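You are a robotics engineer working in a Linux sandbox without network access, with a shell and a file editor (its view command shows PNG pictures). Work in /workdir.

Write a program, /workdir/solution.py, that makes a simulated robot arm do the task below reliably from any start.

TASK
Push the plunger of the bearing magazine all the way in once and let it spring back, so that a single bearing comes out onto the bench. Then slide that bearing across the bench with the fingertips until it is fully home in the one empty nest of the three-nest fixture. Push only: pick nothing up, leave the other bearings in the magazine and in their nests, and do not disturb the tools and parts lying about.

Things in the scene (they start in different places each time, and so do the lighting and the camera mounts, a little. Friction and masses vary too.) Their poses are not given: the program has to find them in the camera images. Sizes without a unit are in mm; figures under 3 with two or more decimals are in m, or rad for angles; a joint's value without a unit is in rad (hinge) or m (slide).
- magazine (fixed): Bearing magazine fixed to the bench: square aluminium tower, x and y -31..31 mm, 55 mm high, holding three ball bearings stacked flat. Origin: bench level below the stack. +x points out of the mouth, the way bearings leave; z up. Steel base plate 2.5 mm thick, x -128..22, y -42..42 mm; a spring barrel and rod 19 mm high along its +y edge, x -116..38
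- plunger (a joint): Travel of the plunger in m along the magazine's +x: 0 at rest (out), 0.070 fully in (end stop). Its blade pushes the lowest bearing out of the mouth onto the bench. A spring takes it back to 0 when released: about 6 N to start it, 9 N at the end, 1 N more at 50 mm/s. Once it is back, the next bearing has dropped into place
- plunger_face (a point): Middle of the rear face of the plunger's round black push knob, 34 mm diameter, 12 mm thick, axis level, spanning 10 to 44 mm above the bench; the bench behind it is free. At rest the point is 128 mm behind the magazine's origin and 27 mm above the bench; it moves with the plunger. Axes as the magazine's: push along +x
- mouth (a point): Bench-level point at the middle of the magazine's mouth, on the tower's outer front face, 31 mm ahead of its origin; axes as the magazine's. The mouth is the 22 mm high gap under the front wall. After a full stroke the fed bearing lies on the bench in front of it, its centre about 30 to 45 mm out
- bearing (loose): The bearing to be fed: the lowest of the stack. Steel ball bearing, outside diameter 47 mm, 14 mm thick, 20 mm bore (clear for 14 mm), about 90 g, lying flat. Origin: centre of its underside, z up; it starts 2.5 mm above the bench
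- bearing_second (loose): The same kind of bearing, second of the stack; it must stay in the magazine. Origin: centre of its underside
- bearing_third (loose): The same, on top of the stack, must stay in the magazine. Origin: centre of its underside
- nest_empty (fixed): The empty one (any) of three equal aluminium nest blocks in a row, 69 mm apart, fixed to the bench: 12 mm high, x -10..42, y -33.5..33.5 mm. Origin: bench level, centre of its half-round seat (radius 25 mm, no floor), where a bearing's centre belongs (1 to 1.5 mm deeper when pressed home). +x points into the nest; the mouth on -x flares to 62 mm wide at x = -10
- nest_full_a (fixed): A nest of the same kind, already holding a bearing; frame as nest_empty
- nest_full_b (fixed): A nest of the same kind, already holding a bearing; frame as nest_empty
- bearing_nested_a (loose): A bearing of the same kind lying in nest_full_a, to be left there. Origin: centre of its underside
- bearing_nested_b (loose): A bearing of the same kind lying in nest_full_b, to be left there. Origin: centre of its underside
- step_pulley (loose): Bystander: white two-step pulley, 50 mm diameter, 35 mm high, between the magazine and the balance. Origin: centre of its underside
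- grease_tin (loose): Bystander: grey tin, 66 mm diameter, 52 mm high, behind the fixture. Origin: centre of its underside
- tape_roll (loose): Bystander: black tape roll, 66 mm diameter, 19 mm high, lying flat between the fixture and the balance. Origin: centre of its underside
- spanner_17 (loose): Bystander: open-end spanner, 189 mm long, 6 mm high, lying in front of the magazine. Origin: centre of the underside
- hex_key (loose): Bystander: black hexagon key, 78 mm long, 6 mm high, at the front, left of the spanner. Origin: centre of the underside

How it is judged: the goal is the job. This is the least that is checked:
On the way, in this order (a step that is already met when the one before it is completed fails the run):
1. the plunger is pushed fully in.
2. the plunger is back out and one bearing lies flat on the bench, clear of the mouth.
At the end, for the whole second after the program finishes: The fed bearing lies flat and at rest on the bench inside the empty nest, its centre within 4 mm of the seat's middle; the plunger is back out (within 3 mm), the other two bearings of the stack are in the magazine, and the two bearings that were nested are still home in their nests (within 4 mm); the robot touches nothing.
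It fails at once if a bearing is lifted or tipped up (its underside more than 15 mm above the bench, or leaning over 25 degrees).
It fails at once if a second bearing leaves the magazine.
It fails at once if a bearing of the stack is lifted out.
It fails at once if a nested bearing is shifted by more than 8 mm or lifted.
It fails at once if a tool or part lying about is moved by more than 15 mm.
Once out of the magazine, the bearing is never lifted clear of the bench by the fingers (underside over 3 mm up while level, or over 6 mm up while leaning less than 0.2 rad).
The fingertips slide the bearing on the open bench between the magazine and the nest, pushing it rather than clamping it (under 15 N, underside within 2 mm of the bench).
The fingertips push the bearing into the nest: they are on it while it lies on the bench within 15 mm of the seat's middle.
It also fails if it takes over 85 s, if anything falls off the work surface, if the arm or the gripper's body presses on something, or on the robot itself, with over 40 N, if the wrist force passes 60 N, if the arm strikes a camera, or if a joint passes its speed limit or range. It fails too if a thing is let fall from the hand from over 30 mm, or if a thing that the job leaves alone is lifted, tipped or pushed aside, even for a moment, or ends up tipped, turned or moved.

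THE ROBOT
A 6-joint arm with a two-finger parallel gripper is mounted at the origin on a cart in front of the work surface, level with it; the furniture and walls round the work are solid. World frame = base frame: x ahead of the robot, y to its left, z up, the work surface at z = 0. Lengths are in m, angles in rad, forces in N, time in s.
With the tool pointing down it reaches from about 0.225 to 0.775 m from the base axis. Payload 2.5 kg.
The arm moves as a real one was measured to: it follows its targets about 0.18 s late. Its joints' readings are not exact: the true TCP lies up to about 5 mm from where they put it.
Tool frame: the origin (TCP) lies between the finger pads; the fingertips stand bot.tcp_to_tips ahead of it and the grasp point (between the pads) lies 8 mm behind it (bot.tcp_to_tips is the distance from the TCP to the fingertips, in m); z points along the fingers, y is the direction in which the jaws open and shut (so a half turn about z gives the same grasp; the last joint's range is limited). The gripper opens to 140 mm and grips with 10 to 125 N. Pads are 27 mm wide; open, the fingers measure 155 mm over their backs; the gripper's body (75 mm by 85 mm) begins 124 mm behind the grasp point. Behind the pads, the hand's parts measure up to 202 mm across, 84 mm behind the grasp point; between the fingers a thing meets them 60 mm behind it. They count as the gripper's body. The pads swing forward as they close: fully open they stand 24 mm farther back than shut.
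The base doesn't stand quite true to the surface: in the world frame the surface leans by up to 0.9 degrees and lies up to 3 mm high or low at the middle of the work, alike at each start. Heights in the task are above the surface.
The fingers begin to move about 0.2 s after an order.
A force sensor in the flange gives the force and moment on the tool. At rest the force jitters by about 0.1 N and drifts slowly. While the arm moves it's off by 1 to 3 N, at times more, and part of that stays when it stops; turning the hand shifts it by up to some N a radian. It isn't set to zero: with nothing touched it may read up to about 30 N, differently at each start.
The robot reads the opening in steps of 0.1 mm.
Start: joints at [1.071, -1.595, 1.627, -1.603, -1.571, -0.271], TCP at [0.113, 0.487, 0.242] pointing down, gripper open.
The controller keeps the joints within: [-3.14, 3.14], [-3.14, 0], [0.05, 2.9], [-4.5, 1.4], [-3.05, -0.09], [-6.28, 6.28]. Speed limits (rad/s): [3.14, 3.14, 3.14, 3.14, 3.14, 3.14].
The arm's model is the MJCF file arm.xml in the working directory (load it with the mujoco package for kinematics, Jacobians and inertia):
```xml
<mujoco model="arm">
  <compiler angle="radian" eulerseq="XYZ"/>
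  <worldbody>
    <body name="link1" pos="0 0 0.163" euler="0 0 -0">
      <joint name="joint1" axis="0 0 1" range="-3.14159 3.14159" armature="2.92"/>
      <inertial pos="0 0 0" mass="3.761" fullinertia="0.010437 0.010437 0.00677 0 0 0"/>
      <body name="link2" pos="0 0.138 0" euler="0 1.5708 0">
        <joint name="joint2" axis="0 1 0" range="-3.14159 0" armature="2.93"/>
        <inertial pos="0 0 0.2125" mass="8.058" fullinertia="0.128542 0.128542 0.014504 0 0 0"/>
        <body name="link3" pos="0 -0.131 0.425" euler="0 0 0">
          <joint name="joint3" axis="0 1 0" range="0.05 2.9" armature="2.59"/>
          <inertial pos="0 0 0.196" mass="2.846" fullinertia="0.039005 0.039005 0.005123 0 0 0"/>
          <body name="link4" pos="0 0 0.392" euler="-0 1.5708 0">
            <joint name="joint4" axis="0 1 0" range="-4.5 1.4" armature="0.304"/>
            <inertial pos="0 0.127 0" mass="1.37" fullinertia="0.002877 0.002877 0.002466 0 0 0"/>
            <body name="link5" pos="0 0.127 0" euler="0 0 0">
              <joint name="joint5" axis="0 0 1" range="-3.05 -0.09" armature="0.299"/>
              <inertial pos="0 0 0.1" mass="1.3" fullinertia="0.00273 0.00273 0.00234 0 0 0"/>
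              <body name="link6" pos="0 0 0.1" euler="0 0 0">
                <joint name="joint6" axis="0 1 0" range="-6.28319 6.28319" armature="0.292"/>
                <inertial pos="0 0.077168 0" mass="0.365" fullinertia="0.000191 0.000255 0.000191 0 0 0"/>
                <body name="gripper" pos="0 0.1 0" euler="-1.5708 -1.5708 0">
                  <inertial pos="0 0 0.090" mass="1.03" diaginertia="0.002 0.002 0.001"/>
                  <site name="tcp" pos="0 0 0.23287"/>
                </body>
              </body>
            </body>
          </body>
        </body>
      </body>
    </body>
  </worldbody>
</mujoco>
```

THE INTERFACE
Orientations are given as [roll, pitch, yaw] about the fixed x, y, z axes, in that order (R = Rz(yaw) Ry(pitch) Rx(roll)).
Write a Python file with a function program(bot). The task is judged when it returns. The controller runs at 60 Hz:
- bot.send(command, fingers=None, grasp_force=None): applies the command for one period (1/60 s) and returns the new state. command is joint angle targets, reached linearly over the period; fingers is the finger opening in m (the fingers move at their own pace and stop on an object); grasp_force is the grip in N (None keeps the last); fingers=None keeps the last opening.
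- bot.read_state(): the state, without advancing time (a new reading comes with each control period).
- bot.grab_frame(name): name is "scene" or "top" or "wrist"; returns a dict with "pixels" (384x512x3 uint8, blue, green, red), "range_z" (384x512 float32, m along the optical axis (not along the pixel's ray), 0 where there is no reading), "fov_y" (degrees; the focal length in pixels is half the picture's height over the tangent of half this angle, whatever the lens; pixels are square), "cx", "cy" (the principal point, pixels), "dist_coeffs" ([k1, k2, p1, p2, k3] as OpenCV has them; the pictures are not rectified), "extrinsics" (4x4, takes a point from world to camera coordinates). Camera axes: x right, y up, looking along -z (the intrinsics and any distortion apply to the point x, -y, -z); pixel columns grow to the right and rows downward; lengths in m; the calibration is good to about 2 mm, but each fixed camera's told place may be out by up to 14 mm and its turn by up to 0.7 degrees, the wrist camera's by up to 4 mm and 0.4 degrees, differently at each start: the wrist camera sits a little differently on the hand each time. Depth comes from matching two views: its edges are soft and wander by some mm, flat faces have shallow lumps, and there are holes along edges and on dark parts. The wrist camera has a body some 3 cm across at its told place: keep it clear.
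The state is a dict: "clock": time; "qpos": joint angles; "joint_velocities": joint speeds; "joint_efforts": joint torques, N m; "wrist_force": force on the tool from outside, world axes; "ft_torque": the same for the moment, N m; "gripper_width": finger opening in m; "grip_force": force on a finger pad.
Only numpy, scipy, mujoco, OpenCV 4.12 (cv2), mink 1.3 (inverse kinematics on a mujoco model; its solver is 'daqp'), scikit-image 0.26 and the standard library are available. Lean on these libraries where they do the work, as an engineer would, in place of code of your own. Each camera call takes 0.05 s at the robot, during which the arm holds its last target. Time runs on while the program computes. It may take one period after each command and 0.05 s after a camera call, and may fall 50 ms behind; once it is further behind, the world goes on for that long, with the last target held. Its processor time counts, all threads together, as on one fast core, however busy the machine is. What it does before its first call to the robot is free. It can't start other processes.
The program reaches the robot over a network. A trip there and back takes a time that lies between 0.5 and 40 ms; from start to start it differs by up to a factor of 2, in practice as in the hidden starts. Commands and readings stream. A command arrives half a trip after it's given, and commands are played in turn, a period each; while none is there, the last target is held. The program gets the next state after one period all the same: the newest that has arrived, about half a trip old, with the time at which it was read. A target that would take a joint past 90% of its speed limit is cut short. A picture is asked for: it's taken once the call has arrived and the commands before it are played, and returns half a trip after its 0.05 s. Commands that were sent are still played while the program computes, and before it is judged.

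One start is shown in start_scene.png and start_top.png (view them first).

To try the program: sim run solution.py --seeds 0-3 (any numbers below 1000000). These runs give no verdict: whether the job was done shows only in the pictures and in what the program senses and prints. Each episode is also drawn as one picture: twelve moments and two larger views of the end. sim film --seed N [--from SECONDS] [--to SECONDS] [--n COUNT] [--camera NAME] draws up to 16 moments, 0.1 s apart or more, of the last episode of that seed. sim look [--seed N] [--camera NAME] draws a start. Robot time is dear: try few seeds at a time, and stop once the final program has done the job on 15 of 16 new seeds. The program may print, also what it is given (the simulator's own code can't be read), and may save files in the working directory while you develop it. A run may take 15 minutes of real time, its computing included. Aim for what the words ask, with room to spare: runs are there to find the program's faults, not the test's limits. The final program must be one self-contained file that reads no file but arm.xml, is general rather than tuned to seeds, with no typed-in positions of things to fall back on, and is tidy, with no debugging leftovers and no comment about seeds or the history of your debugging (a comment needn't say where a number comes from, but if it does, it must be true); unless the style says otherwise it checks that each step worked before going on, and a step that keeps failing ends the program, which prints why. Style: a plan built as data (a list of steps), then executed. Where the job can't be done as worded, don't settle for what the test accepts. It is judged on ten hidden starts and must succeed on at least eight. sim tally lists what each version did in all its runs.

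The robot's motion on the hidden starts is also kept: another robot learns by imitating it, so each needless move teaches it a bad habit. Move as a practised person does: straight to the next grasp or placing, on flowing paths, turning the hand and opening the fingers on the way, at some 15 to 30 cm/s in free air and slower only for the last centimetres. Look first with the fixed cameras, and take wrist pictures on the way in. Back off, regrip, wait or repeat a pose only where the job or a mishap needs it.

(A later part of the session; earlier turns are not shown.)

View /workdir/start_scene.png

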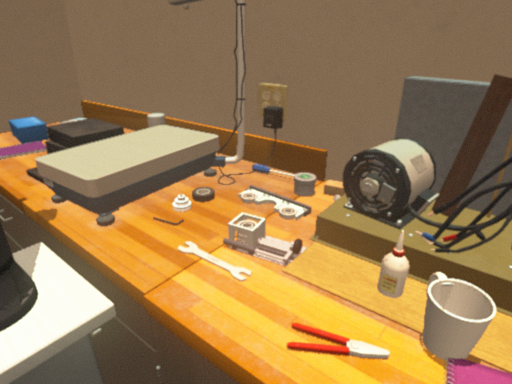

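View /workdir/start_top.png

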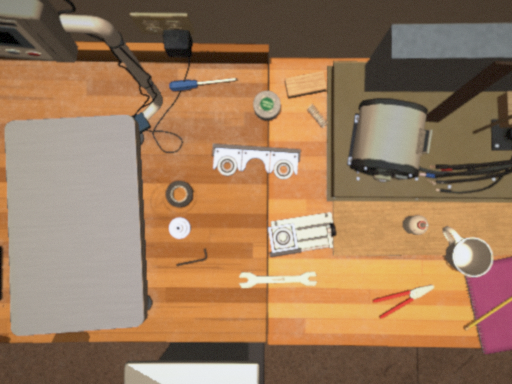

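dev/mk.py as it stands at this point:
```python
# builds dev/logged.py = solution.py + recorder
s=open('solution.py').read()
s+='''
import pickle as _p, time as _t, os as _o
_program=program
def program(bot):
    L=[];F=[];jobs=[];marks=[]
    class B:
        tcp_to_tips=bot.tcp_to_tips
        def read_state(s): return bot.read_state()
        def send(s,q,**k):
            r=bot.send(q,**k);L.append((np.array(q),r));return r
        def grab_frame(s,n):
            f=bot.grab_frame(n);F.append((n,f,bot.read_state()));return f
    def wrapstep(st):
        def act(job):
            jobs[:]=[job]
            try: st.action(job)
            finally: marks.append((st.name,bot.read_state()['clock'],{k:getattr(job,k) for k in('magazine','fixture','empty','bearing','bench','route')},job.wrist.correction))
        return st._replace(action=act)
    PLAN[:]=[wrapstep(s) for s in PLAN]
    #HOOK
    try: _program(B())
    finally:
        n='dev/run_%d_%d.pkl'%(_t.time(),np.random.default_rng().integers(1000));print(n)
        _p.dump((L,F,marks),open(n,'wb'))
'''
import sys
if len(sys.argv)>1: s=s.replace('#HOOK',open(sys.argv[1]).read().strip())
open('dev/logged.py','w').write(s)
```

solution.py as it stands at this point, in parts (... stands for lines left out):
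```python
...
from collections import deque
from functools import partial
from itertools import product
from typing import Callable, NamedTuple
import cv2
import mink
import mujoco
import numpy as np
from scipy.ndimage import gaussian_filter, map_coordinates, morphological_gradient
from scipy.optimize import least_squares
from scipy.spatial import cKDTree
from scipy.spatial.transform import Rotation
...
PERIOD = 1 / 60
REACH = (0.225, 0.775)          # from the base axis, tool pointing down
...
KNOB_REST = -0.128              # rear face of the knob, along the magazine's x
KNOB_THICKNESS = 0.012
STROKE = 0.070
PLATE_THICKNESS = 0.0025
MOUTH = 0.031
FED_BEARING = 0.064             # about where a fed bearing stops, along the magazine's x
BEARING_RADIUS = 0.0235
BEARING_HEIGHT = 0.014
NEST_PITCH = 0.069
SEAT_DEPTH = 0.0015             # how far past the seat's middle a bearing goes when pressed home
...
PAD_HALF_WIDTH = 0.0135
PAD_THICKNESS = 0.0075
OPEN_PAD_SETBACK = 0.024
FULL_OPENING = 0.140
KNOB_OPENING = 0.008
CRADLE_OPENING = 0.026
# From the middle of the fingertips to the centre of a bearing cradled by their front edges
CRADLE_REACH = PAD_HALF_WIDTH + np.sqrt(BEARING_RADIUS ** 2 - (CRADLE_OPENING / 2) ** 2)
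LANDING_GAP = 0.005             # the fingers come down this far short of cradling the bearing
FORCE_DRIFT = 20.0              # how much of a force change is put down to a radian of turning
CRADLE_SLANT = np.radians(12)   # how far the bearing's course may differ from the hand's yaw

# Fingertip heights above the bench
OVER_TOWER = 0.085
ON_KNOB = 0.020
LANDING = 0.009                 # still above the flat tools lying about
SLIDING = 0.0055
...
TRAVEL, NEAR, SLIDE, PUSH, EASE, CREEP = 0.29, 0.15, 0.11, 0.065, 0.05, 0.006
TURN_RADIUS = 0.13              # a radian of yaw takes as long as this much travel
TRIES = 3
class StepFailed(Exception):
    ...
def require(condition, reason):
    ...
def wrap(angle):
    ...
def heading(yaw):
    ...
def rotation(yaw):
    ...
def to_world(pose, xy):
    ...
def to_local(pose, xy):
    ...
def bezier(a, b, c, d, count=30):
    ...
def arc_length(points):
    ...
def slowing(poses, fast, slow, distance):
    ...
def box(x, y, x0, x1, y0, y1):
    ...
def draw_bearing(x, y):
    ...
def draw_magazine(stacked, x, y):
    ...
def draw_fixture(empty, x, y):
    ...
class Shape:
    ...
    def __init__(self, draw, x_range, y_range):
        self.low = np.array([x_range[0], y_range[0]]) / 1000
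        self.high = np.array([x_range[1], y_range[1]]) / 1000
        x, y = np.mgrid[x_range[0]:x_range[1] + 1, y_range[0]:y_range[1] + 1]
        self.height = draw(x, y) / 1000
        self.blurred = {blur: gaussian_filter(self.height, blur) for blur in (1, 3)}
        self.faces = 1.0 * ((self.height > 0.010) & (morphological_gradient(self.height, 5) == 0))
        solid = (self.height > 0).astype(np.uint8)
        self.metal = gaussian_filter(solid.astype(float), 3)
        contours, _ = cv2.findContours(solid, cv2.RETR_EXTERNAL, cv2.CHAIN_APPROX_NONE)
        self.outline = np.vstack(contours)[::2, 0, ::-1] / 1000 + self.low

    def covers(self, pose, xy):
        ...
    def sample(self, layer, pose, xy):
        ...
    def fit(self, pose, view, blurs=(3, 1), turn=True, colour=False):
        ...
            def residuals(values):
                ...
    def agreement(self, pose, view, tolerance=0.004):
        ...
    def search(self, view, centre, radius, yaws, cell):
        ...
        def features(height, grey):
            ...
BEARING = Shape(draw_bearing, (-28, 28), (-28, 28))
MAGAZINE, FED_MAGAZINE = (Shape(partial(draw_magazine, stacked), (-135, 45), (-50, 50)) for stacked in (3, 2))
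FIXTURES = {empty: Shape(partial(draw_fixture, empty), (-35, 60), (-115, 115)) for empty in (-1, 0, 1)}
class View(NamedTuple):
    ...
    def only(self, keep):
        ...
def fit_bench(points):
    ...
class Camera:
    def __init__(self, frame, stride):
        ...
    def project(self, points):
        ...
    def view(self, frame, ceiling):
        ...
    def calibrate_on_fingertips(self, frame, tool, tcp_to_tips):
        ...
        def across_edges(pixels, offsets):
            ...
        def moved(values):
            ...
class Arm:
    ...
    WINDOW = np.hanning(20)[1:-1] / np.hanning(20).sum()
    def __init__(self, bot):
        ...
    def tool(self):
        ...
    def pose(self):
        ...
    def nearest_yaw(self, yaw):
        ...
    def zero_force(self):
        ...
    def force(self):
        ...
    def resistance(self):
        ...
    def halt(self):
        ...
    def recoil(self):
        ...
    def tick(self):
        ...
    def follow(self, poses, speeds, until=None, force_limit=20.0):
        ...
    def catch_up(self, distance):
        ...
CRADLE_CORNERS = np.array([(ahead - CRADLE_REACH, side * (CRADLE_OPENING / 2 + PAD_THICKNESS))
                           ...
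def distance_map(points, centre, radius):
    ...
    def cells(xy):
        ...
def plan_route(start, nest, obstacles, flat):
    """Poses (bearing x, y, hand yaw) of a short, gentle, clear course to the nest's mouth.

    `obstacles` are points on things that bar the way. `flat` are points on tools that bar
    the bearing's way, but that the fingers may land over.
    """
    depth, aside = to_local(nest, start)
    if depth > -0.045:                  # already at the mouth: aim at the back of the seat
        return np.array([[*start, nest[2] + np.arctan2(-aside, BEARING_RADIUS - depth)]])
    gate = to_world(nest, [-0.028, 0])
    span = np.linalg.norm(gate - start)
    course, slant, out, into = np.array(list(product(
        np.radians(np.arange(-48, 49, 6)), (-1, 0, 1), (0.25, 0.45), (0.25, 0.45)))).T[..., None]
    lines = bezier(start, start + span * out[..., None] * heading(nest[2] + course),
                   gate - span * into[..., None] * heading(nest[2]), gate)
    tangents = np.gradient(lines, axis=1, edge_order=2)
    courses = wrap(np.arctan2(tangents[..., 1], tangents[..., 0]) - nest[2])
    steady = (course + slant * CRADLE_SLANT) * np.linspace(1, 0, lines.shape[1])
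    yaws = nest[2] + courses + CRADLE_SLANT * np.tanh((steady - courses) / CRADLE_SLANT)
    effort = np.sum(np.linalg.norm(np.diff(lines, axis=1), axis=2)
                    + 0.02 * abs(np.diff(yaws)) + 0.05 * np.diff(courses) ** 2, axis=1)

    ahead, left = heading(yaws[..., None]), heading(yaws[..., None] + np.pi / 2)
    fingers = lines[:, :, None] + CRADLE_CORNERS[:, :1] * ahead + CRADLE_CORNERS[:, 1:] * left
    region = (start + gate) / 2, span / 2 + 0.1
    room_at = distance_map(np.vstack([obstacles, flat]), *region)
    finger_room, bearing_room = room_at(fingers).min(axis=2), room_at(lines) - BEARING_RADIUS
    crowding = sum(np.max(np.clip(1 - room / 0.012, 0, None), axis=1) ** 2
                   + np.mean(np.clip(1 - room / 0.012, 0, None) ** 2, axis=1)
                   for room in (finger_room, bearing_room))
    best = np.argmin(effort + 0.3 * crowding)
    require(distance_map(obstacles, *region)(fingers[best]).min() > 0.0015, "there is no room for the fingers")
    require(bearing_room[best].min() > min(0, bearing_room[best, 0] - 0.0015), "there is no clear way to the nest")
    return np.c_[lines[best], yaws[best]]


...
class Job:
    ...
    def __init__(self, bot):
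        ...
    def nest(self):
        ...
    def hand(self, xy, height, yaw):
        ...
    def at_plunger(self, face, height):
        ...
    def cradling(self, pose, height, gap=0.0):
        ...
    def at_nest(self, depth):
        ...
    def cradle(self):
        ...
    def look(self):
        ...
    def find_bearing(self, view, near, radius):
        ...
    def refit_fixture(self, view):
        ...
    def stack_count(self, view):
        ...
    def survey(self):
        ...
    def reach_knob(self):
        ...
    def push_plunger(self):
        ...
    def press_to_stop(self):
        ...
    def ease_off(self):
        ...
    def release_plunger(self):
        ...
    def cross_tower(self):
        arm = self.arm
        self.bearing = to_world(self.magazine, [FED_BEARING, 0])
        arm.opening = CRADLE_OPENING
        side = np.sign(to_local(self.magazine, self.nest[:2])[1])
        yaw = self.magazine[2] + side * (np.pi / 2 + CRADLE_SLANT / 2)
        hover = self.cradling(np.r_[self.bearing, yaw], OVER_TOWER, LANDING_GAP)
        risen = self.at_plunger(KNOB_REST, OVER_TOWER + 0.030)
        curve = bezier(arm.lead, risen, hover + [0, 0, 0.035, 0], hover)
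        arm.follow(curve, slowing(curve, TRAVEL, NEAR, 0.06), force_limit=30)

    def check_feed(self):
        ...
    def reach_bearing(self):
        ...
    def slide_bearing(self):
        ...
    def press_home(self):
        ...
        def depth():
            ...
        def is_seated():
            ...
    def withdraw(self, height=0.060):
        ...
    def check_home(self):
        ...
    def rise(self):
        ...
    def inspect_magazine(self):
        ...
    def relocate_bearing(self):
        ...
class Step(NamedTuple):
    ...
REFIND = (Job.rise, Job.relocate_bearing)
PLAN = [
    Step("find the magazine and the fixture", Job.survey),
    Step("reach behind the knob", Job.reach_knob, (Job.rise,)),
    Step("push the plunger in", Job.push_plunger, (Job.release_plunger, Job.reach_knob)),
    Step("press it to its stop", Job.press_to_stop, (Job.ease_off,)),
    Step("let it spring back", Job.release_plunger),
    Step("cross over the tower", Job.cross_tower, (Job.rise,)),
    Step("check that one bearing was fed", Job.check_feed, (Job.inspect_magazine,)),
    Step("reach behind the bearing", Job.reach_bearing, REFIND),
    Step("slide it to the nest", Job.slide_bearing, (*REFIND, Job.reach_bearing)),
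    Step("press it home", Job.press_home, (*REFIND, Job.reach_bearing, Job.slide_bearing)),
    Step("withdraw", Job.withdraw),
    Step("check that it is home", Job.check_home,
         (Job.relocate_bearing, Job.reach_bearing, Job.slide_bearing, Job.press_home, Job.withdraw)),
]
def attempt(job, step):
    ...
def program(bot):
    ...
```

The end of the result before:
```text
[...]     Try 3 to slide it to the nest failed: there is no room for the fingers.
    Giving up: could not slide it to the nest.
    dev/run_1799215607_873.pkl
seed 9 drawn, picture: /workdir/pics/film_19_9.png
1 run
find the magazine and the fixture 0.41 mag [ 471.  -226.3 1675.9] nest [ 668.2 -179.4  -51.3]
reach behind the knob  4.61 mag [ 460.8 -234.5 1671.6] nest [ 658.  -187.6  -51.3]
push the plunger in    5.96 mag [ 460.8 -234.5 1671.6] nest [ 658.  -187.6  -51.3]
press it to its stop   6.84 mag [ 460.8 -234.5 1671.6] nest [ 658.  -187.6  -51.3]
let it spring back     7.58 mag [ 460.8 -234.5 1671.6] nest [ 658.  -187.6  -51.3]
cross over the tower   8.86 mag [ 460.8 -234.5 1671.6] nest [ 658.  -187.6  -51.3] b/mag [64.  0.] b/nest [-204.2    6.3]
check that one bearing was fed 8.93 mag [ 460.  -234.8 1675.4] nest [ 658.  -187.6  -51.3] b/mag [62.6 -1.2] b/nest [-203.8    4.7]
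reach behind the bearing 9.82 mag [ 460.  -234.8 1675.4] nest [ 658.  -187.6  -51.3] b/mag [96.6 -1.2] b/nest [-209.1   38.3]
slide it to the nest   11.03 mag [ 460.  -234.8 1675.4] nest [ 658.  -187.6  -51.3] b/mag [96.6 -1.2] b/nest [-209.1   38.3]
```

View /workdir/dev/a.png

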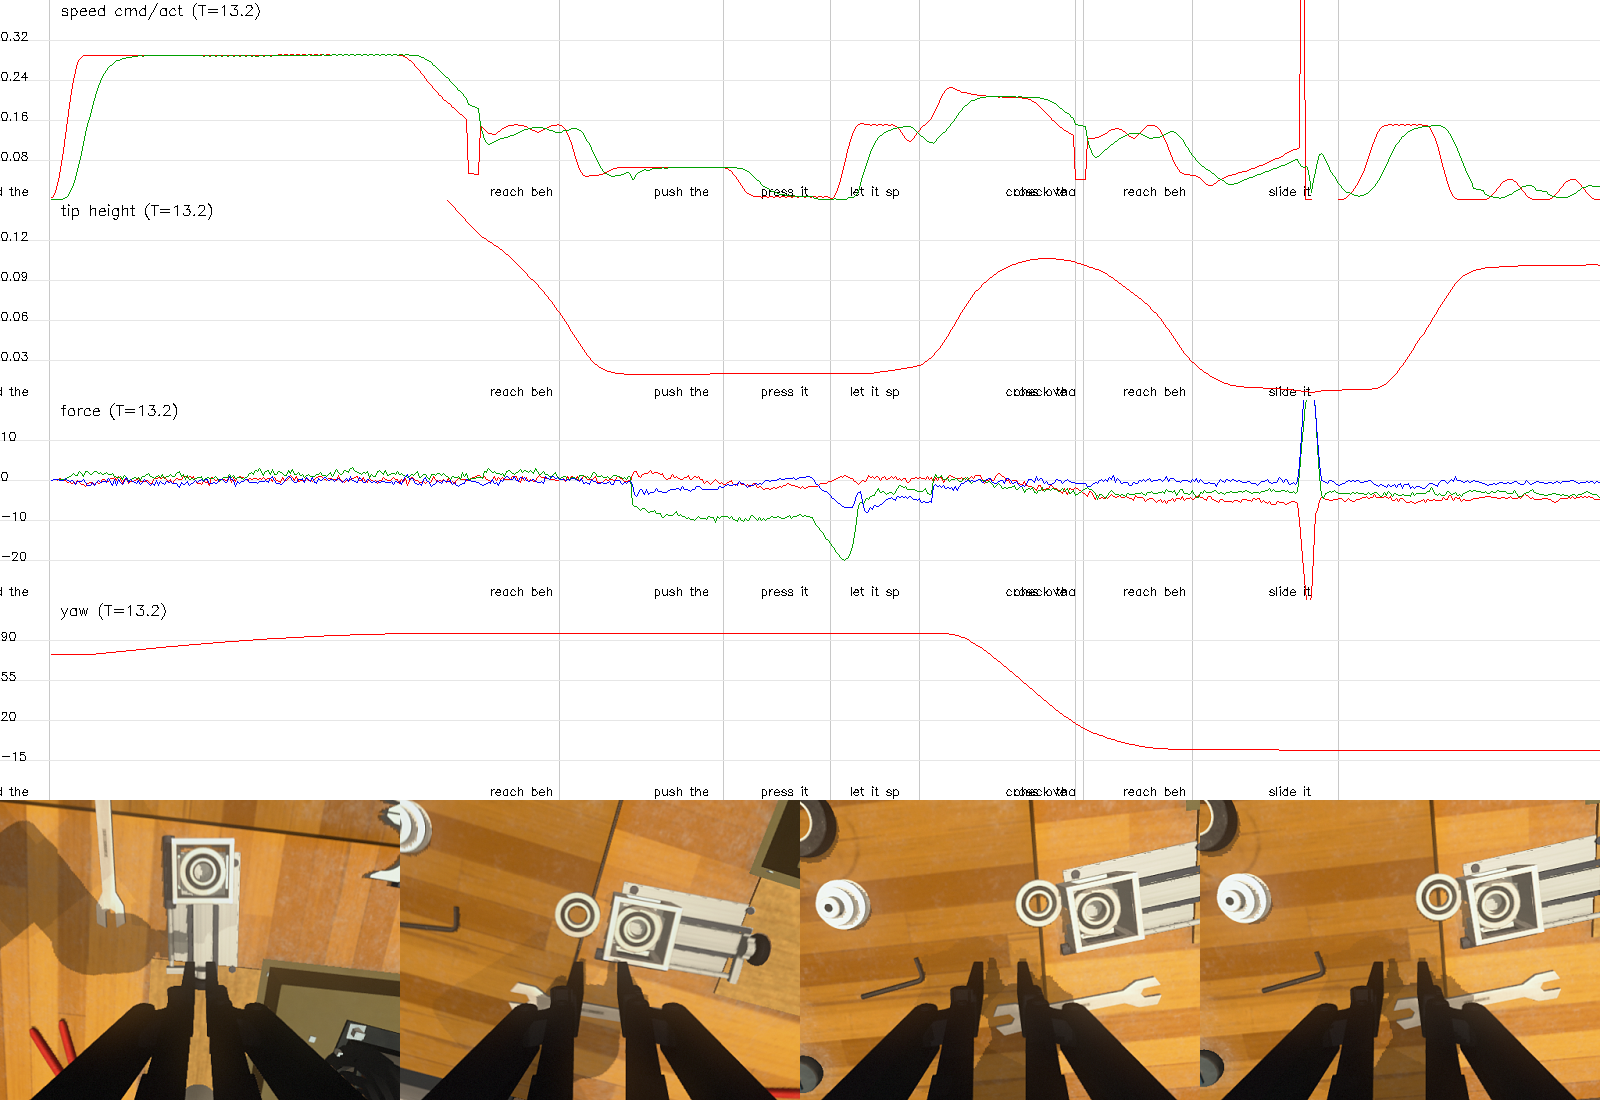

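```bash
cd /workdir; cat > dev/pl.py <<'E'
import sys,numpy as np
sys.path[:0]=['.']
import solution as S
from scipy.spatial import cKDTree
r=np.random.default_rng(0);R=[]
for i in range(600):
    mag=np.array([r.uniform(.415,.48),r.uniform(-.25,-.17),np.pi/2+r.uniform(-.23,.23)]);fx=np.array([r.uniform(.615,.675),r.uniform(-.15,-.10),r.uniform(-.15,.15)]);e=r.integers(-1,2)
    nest=np.r_[S.to_world(fx,[0,.069*e]),fx[2]];b=S.to_world(mag,[r.uniform(.061,.066) if i%3 else r.uniform(.06,.076),r.uniform(-.003,.003)])
    ob=np.vstack([S.to_world(mag,S.MAGAZINE.outline),S.to_world(fx,S.FIXTURES[e].outline)])
    try: rt=S.plan_route(b,nest,ob,np.zeros((0,2)))
    except S.StepFailed as x: print(x,mag,nest);continue
    t=cKDTree(ob);c=np.unwrap(np.arctan2(*np.diff(rt[:,:2],axis=0).T[::-1]))
    R.append([min(t.query(S.to_world(p,S.CRADLE_CORNERS))[0].min() for p in rt)*1000,(t.query(rt[:,:2])[0].min()-.0235)*1000,np.degrees(abs(c).max()),1000*(np.linalg.norm(np.diff(rt[:,:2],axis=0),axis=1)[1:]/(abs(np.diff(c))+1e-9)).min()])
print(np.percentile(R,[0,1,10,50,99,100],axis=0).round(1))
E
python dev/pl.py; sed -i 's/\[.034,0\]/[.052,0]/' dev/hook.txt; python dev/mk.py dev/hook.txt; sim run dev/logged.py --seeds 9;python dev/show.py
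```

View /workdir/dev/a.png

```text
there is no room for the fingers [ 0.47715923 -0.17882471  1.77661825] [ 0.63346462 -0.17685921  0.1088458 ]
there is no room for the fingers [ 0.47977275 -0.21609198  1.65289948] [ 0.62578089 -0.21159769 -0.09193963]
there is no room for the fingers [ 0.47090263 -0.19288971  1.40925873] [ 0.61975742 -0.21030678 -0.02692704]
there is no room for the fingers [ 0.47065998 -0.19579635  1.502844  ] [ 0.62250984 -0.21664776 -0.05144625]
there is no room for the fingers [ 0.47979455 -0.18315216  1.67425989] [ 0.62599832 -0.17360072  0.10008891]
there is no room for the fingers [ 0.47629358 -0.17670712  1.38323316] [ 0.62080809 -0.19135931 -0.0660733 ]
[[1.60000e+00 4.00000e+00 6.00000e-01 1.79000e+01]
 [2.60000e+00 5.40000e+00 3.30000e+00 2.20000e+01]
 [5.60000e+00 6.60000e+00 8.10000e+00 3.02000e+01]
 [9.80000e+00 9.20000e+00 2.67000e+01 6.25000e+01]
 [1.72000e+01 1.27000e+01 6.18000e+01 1.03810e+03]
 [1.95000e+01 1.27000e+01 6.74000e+01 3.66398e+04]]
seed 9: ran (17.81 s, 0.29 s of it while the program computed)
  peaks (forces smoothed over 0.04 s; joint_speed as a share of its limit): {'wrist_N': 20.63, 'joint_speed': 0.56}
  printed:
    Try 1 to slide it to the nest failed: no loose bearing is seen lying flat.
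    Try 2 to slide it to the nest failed: there is no room for the fingers.
    Try 3 to slide it to the nest failed: there is no room for the fingers.
    Giving up: could not slide it to the nest.
    dev/run_1799215697_316.pkl
seed 9 drawn, picture: /workdir/pics/film_20_9.png
1 run
find the magazine and the fixture 0.41 mag [ 471.  -226.3 1675.9] nest [ 668.2 -179.4  -51.3]
reach behind the knob  4.61 mag [ 460.8 -234.5 1671.6] nest [ 658.  -187.6  -51.3]
push the plunger in    5.96 mag [ 460.8 -234.5 1671.6] nest [ 658.  -187.6  -51.3]
press it to its stop   6.84 mag [ 460.8 -234.5 1671.6] nest [ 658.  -187.6  -51.3]
let it spring back     7.58 mag [ 460.8 -234.5 1671.6] nest [ 658.  -187.6  -51.3]
cross over the tower   8.86 mag [ 460.8 -234.5 1671.6] nest [ 658.  -187.6  -51.3] b/mag [64.  0.] b/nest [-204.2    6.3]
check that one bearing was fed 8.93 mag [ 460.  -234.8 1675.4] nest [ 658.  -187.6  -51.3] b/mag [62.6 -1.2] b/nest [-203.8    4.7]
reach behind the bearing 9.99 mag [ 460.  -234.8 1675.4] nest [ 658.  -187.6  -51.3] b/mag [114.6  -1.2] b/nest [-211.9   56.1]
slide it to the nest   12.39 mag [ 460.  -234.8 1675.4] nest [ 658.  -187.6  -51.3] b/mag [114.6  -1.2] b/nest [-211.9   56.1]
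```

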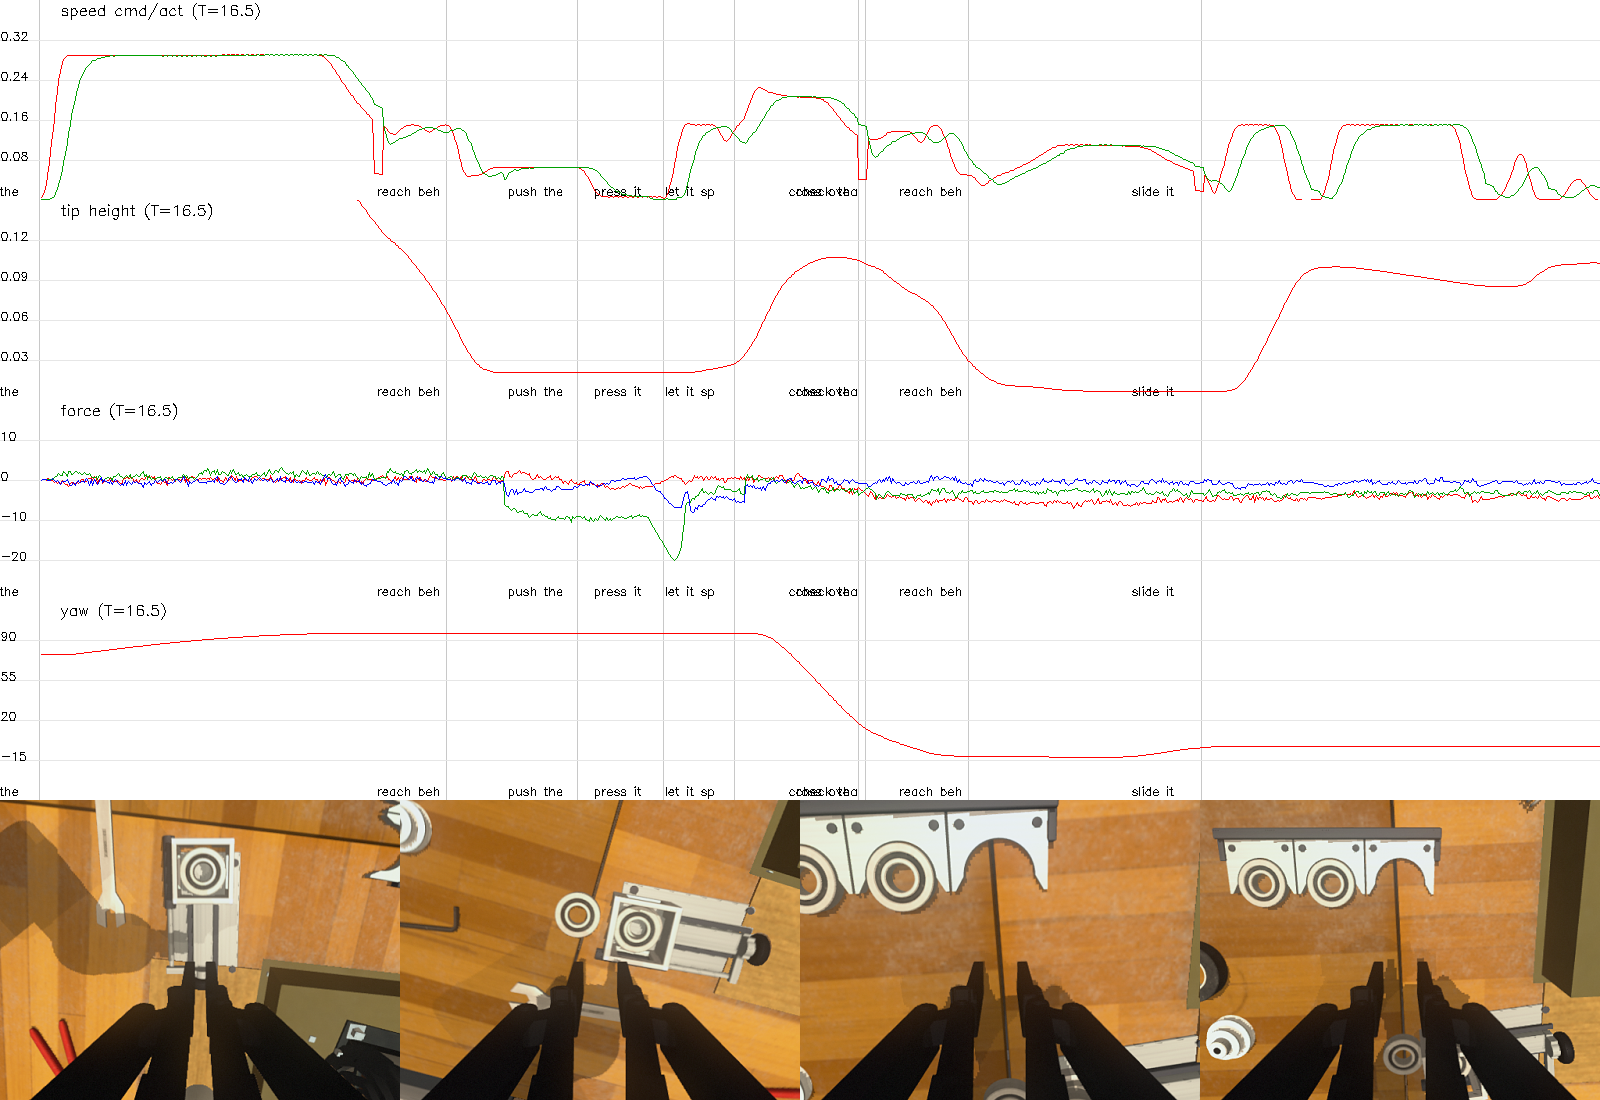

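```bash
cd /workdir; python - <<'E'
s=open('solution.py').read()
def rep(a,b):
    global s
    assert s.count(a)==1,a
    s=s.replace(a,b)
rep("np.radians(12)   #","np.radians(18)   #")
rep("np.radians(np.arange(-48, 49, 6)), (-1, 0, 1), (0.25, 0.45), (0.25, 0.45)","np.radians(np.arange(-42, 43, 6)), (-2, -0.7, 0, 0.7, 2), (0.25, 0.5), (0.2, 0.4)")
a=s.index("    crowding = sum");b=s.index("    require(distance_map(obst")
s=s[:a]+'''    tightness = np.exp(-np.array([finger_room, bearing_room]) / 0.004)
    best = np.argmin(effort + 0.4 * (tightness.max(axis=2) + tightness.mean(axis=2)).sum(axis=0))
'''+s[b:]
rep("side * (np.pi / 2 + CRADLE_SLANT / 2)","side * (np.pi / 2 + CRADLE_SLANT / 3)")
open('solution.py','w').write(s)
E
sed -i 's/^print(np.perc/np.set_printoptions(suppress=True)\nprint(np.perc/' dev/pl.py; python dev/pl.py
python - <<'E'
import sys,pickle,glob,numpy as np,cv2,time
sys.path[:0]=['.']
import solution as S
ims=[]
ps=sorted(glob.glob('dev/run_*'))
for p in ps[1:9]+ps[-1:]:
    L,F,M=pickle.load(open(p,'rb'));d=[m[2] for m in M if m[0].startswith('check that one')][-1]
    class B:
        tcp_to_tips=.011
        read_state=lambda s:F[0][2]
        grab_frame=lambda s,n:F[n=='top'][1]
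    j=S.Job(B());j.survey();cl=j.clutter.xy+d['fixture'][:2]-j.fixture[:2]
    j.magazine,j.fixture,j.bearing=d['magazine'],d['fixture'],d['bearing']
    if p==ps[-1]:
        j.bearing=j.find_bearing(j.wrist.view(F[-1][1],.065),j.bearing,.1);print(S.to_local(j.magazine,j.bearing))
    ob=np.vstack([S.to_world(j.magazine,S.MAGAZINE.outline),S.to_world(j.fixture,S.FIXTURES[j.empty].outline)])
    t=time.process_time();r=S.plan_route(j.bearing,j.nest,ob,cl);print('%.3f'%(time.process_time()-t),np.degrees(r[::4,2]).round(),np.degrees(j.nest[2]).round())
    im=np.zeros((560,520,3),np.uint8)
    def dr(P,c,r=0):
        for x,y in P: cv2.circle(im,(int((.08-y)*1300),int((.73-x)*1300)),r,c,1)
    dr(cl,(0,0,255),1);dr(ob,(255,255,255));dr(r[::4,:2],(0,255,0),30)
    for q in r: dr(S.to_world(q,S.CRADLE_CORNERS),(255,255,0),1)
    ims.append(im)
cv2.imwrite('dev/a.png',np.vstack([np.hstack(ims[i:i+3]) for i in(0,3,6)]))
E
```

View /workdir/dev/a.png

```text
there is no room for the fingers [ 0.47977275 -0.21609198  1.65289948] [ 0.62578089 -0.21159769 -0.09193963]
[[     1.7      5.6      0.6     11.1]
 [     2.6      6.       4.      14. ]
 [    10.1      6.9      8.      20.2]
 [    13.       9.4     26.4     43.6]
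 [    22.3     12.7     64.2   1051.2]
 [    23.9     12.7     68.8 433474.7]]
0.008 [-15.  -6.  -2.  -1.  -0.  -1.  -3.  -4.] -3.0
0.008 [-11.  -3.   0.   1.   1.  -0.  -3.  -6.] -5.0
0.008 [-23. -25. -25. -21. -15.  -8.  -2.   5.] 7.0
0.008 [-23. -26. -26. -21. -15.  -9.  -2.   5.] 7.0
0.008 [-19. -15. -11.  -8.  -6.  -5.  -5.  -3.] -2.0
0.011 [-21. -21. -20. -17. -13.  -7.  -0.   6.] 8.0
0.011 [ -9. -10. -11. -12. -12. -11.  -8.  -5.] -4.0
0.012 [-18.  -1.  14.  24.  29.  28.  17.  -6.] -7.0
[ 0.05240312 -0.00576307]
Traceback (most recent call last):
  File "<stdin>", line 17, in <module>
  File "/workdir/solution.py", line 480, in plan_route
    require(distance_map(obstacles, *region)(fingers[best]).min() > 0.0015, "there is no room for the fingers")
    ~~~~~~~^^^^^^^^^^^^^^^^^^^^^^^^^^^^^^^^^^^^^^^^^^^^^^^^^^^^^^^^^^^^^^^^^^^^^^^^^^^^^^^^^^^^^^^^^^^^^^^^^^^^
  File "/workdir/solution.py", line 74, in require
    raise StepFailed(reason)
solution.StepFailed: there is no room for the fingers
```

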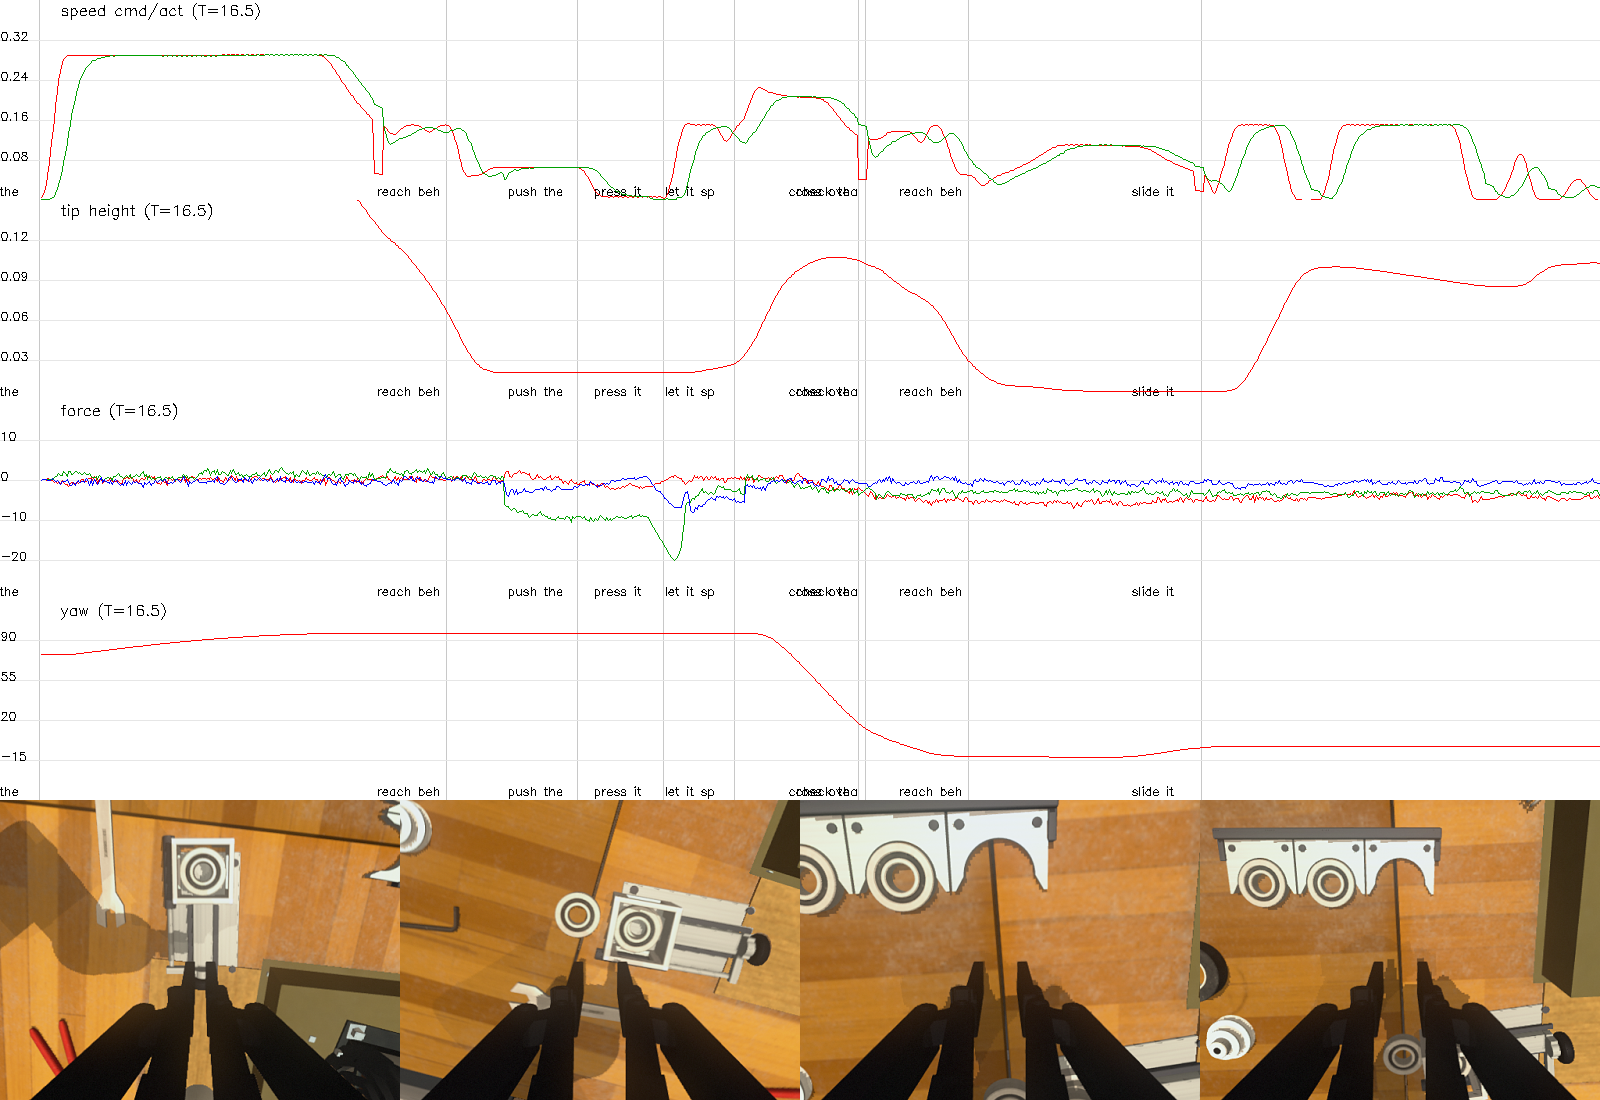

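```bash
cd /workdir; python - <<'E'
s=open('solution.py').read()
def rep(a,b):
    global s
    assert s.count(a)==1,a
    s=s.replace(a,b)
rep('''        solid = (self.height > 0).astype(np.uint8)
        self.metal = gaussian_filter(solid.astype(float), 3)
        contours, _ = cv2.findContours(solid, cv2.RETR_EXTERNAL, cv2.CHAIN_APPROX_NONE)
        self.outline = np.vstack(contours)[::2, 0, ::-1] / 1000 + self.low
''','''        self.metal = gaussian_filter(1.0 * (self.height > 0), 3)
        self.footprint = np.argwhere(self.height > 0) / 1000 + self.low
''')
s=s.replace(".outline",".footprint")
open('solution.py','w').write(s)
E
sed -i 's/\.outline/.footprint/g; s/except S.StepFailed as x: print(x,mag,nest);continue/except S.StepFailed as x: print(x,mag,nest);continue\n    K.append((rt,ob))/; s/;R=\[\]/;R=[];K=[]/' dev/pl.py
cat >> dev/pl.py <<'E'
import cv2
R=np.array(R);ims=[]
for i in [*np.argsort(R[:,0])[:4],*np.argsort(R[:,3])[:4]]:
    r,ob=K[i];im=np.zeros((450,450,3),np.uint8)
    def dr(P,c,r=0):
        for x,y in P: cv2.circle(im,(int((.03-y)*1300),int((.70-x)*1300)),r,c,1)
    dr(ob,(155,155,155));dr(r[::4,:2],(0,255,0),30)
    for q in r: dr(S.to_world(q,S.CRADLE_CORNERS),(255,255,0),1)
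    cv2.putText(im,str(R[i].round(1)),(5,440),0,.5,(255,255,255));ims.append(im)
cv2.imwrite('dev/c.png',np.vstack([np.hstack(ims[:4]),np.hstack(ims[4:])]))
E
python dev/pl.py
```

View /workdir/dev/c.png

```text
there is no room for the fingers [ 0.47977275 -0.21609198  1.65289948] [ 0.62578089 -0.21159769 -0.09193963]
there is no room for the fingers [ 0.47979455 -0.18315216  1.67425989] [ 0.62599832 -0.17360072  0.10008891]
there is no room for the fingers [ 0.47629358 -0.17670712  1.38323316] [ 0.62080809 -0.19135931 -0.0660733 ]
[[     1.7      5.6      0.6     11.1]
 [     3.5      5.9      3.8     14.6]
 [     9.6      6.9      7.9     20.2]
 [    12.7      9.4     26.4     43.7]
 [    22.1     12.3     64.2   1973.7]
 [    23.7     12.3     68.8 433474.7]]
```

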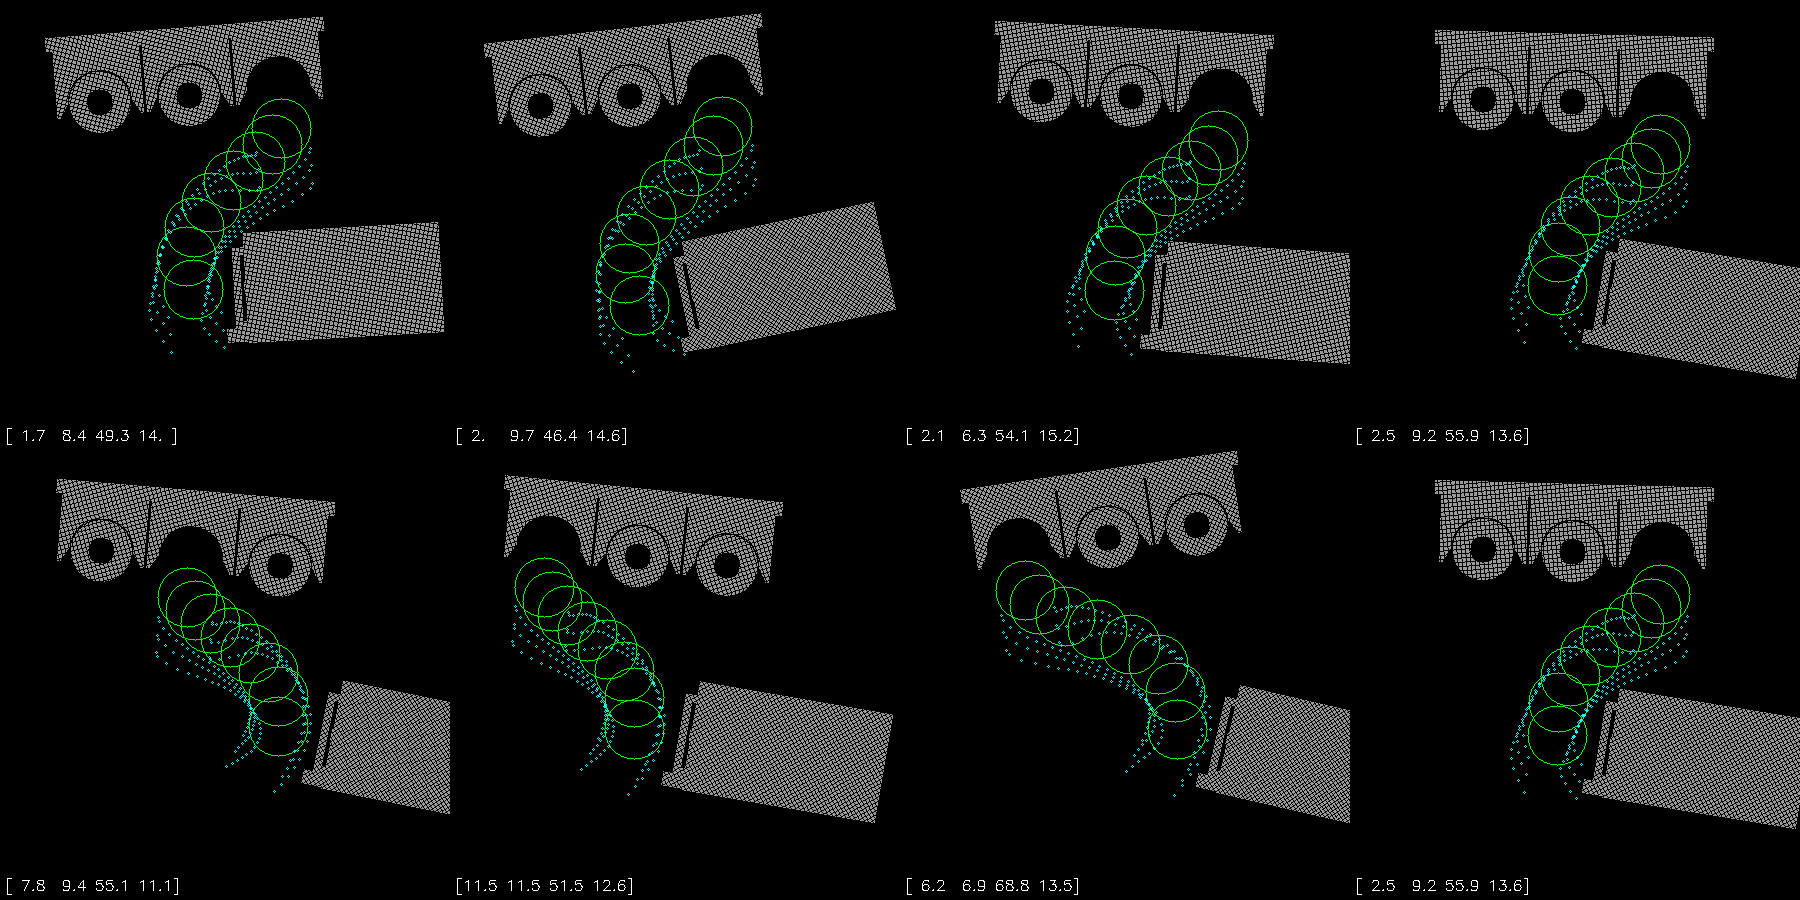

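```bash
cd /workdir; sed -i 's/(0.25, 0.5), (0.2, 0.4)/(0.25, 0.5, 0.75), (0.2, 0.4)/' solution.py; python dev/pl.py;  sed -i 's/\[.052,0\]/[.068,0]/' dev/hook.txt; python dev/mk.py dev/hook.txt; sim run dev/logged.py --seeds 9;python dev/show.py
```

View /workdir/dev/a.png

```text
[[     7.4      5.6      0.6     10.4]
 [     9.3      6.3      4.1     12.9]
 [    10.5      6.9      9.6     19.2]
 [    12.9      9.4     28.8     43.2]
 [    22.3     12.3     65.5    893. ]
 [    25.      12.3     81.2 200924.5]]
seed 9: ran (29.15 s, 0.35 s of it while the program computed)
  peaks (forces smoothed over 0.04 s; joint_speed as a share of its limit): {'wrist_N': 20.63, 'joint_speed': 0.56}
  printed:
    Try 1 to slide it to the nest failed: no loose bearing is seen lying flat.
    Try 1 to press it home failed: the hand met 13 N on its way.
    Try 1 to check that it is home failed: injected.
    The fed bearing is home in the empty nest.
    dev/run_1799215893_111.pkl
seed 9 drawn, picture: /workdir/pics/film_21_9.png
1 run
find the magazine and the fixture 0.41 mag [ 471.  -226.3 1675.9] nest [ 668.2 -179.4  -51.3]
reach behind the knob  4.61 mag [ 460.8 -234.5 1671.6] nest [ 658.  -187.6  -51.3]
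push the plunger in    5.96 mag [ 460.8 -234.5 1671.6] nest [ 658.  -187.6  -51.3]
press it to its stop   6.84 mag [ 460.8 -234.5 1671.6] nest [ 658.  -187.6  -51.3]
let it spring back     7.58 mag [ 460.8 -234.5 1671.6] nest [ 658.  -187.6  -51.3]
cross over the tower   8.86 mag [ 460.8 -234.5 1671.6] nest [ 658.  -187.6  -51.3] b/mag [64.  0.] b/nest [-204.2    6.3]
check that one bearing was fed 8.93 mag [ 460.  -234.8 1675.4] nest [ 658.  -187.6  -51.3] b/mag [62.6 -1.2] b/nest [-203.8    4.7]
reach behind the bearing 10.07 mag [ 460.  -234.8 1675.4] nest [ 658.  -187.6  -51.3] b/mag [130.6  -1.2] b/nest [-214.4   71.9]
slide it to the nest   12.54 mag [ 460.  -234.8 1675.4] nest [ 658.  -187.6  -51.3] b/mag [130.6  -1.2] b/nest [-214.4   71.9]
slide it to the nest   18.99 mag [ 460.  -234.8 1675.4] nest [ 657.4 -186.7  -55. ] b/mag [  34.5 -156.6] b/nest [-45.2   0.1]
press it home          20.02 mag [ 460.  -234.8 1675.4] nest [ 657.4 -177.7  -55. ] b/mag [  34.5 -156.6] b/nest [-44.7  -8.9]
press it home          23.88 mag [ 460.  -234.8 1675.4] nest [ 657.3 -186.4  -56.4] b/mag [  35.2 -189.1] b/nest [-13.2   5.6]
withdraw               24.75 mag [ 460.  -234.8 1675.4] nest [ 657.3 -186.4  -56.4] b/mag [  35.2 -189.1] b/nest [-13.2   5.6]
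check that it is home  24.82 mag [ 460.  -234.8 1675.4] nest [ 657.5 -186.5  -54.9] b/mag [  27.3 -202.5] b/nest [1.1 0. ]
check that it is home  27.78 mag [ 460.  -234.8 1675.4] nest [ 657.5 -186.8  -54.9] b/mag [  27.2 -202.5] b/nest [1.1 0.3]
```

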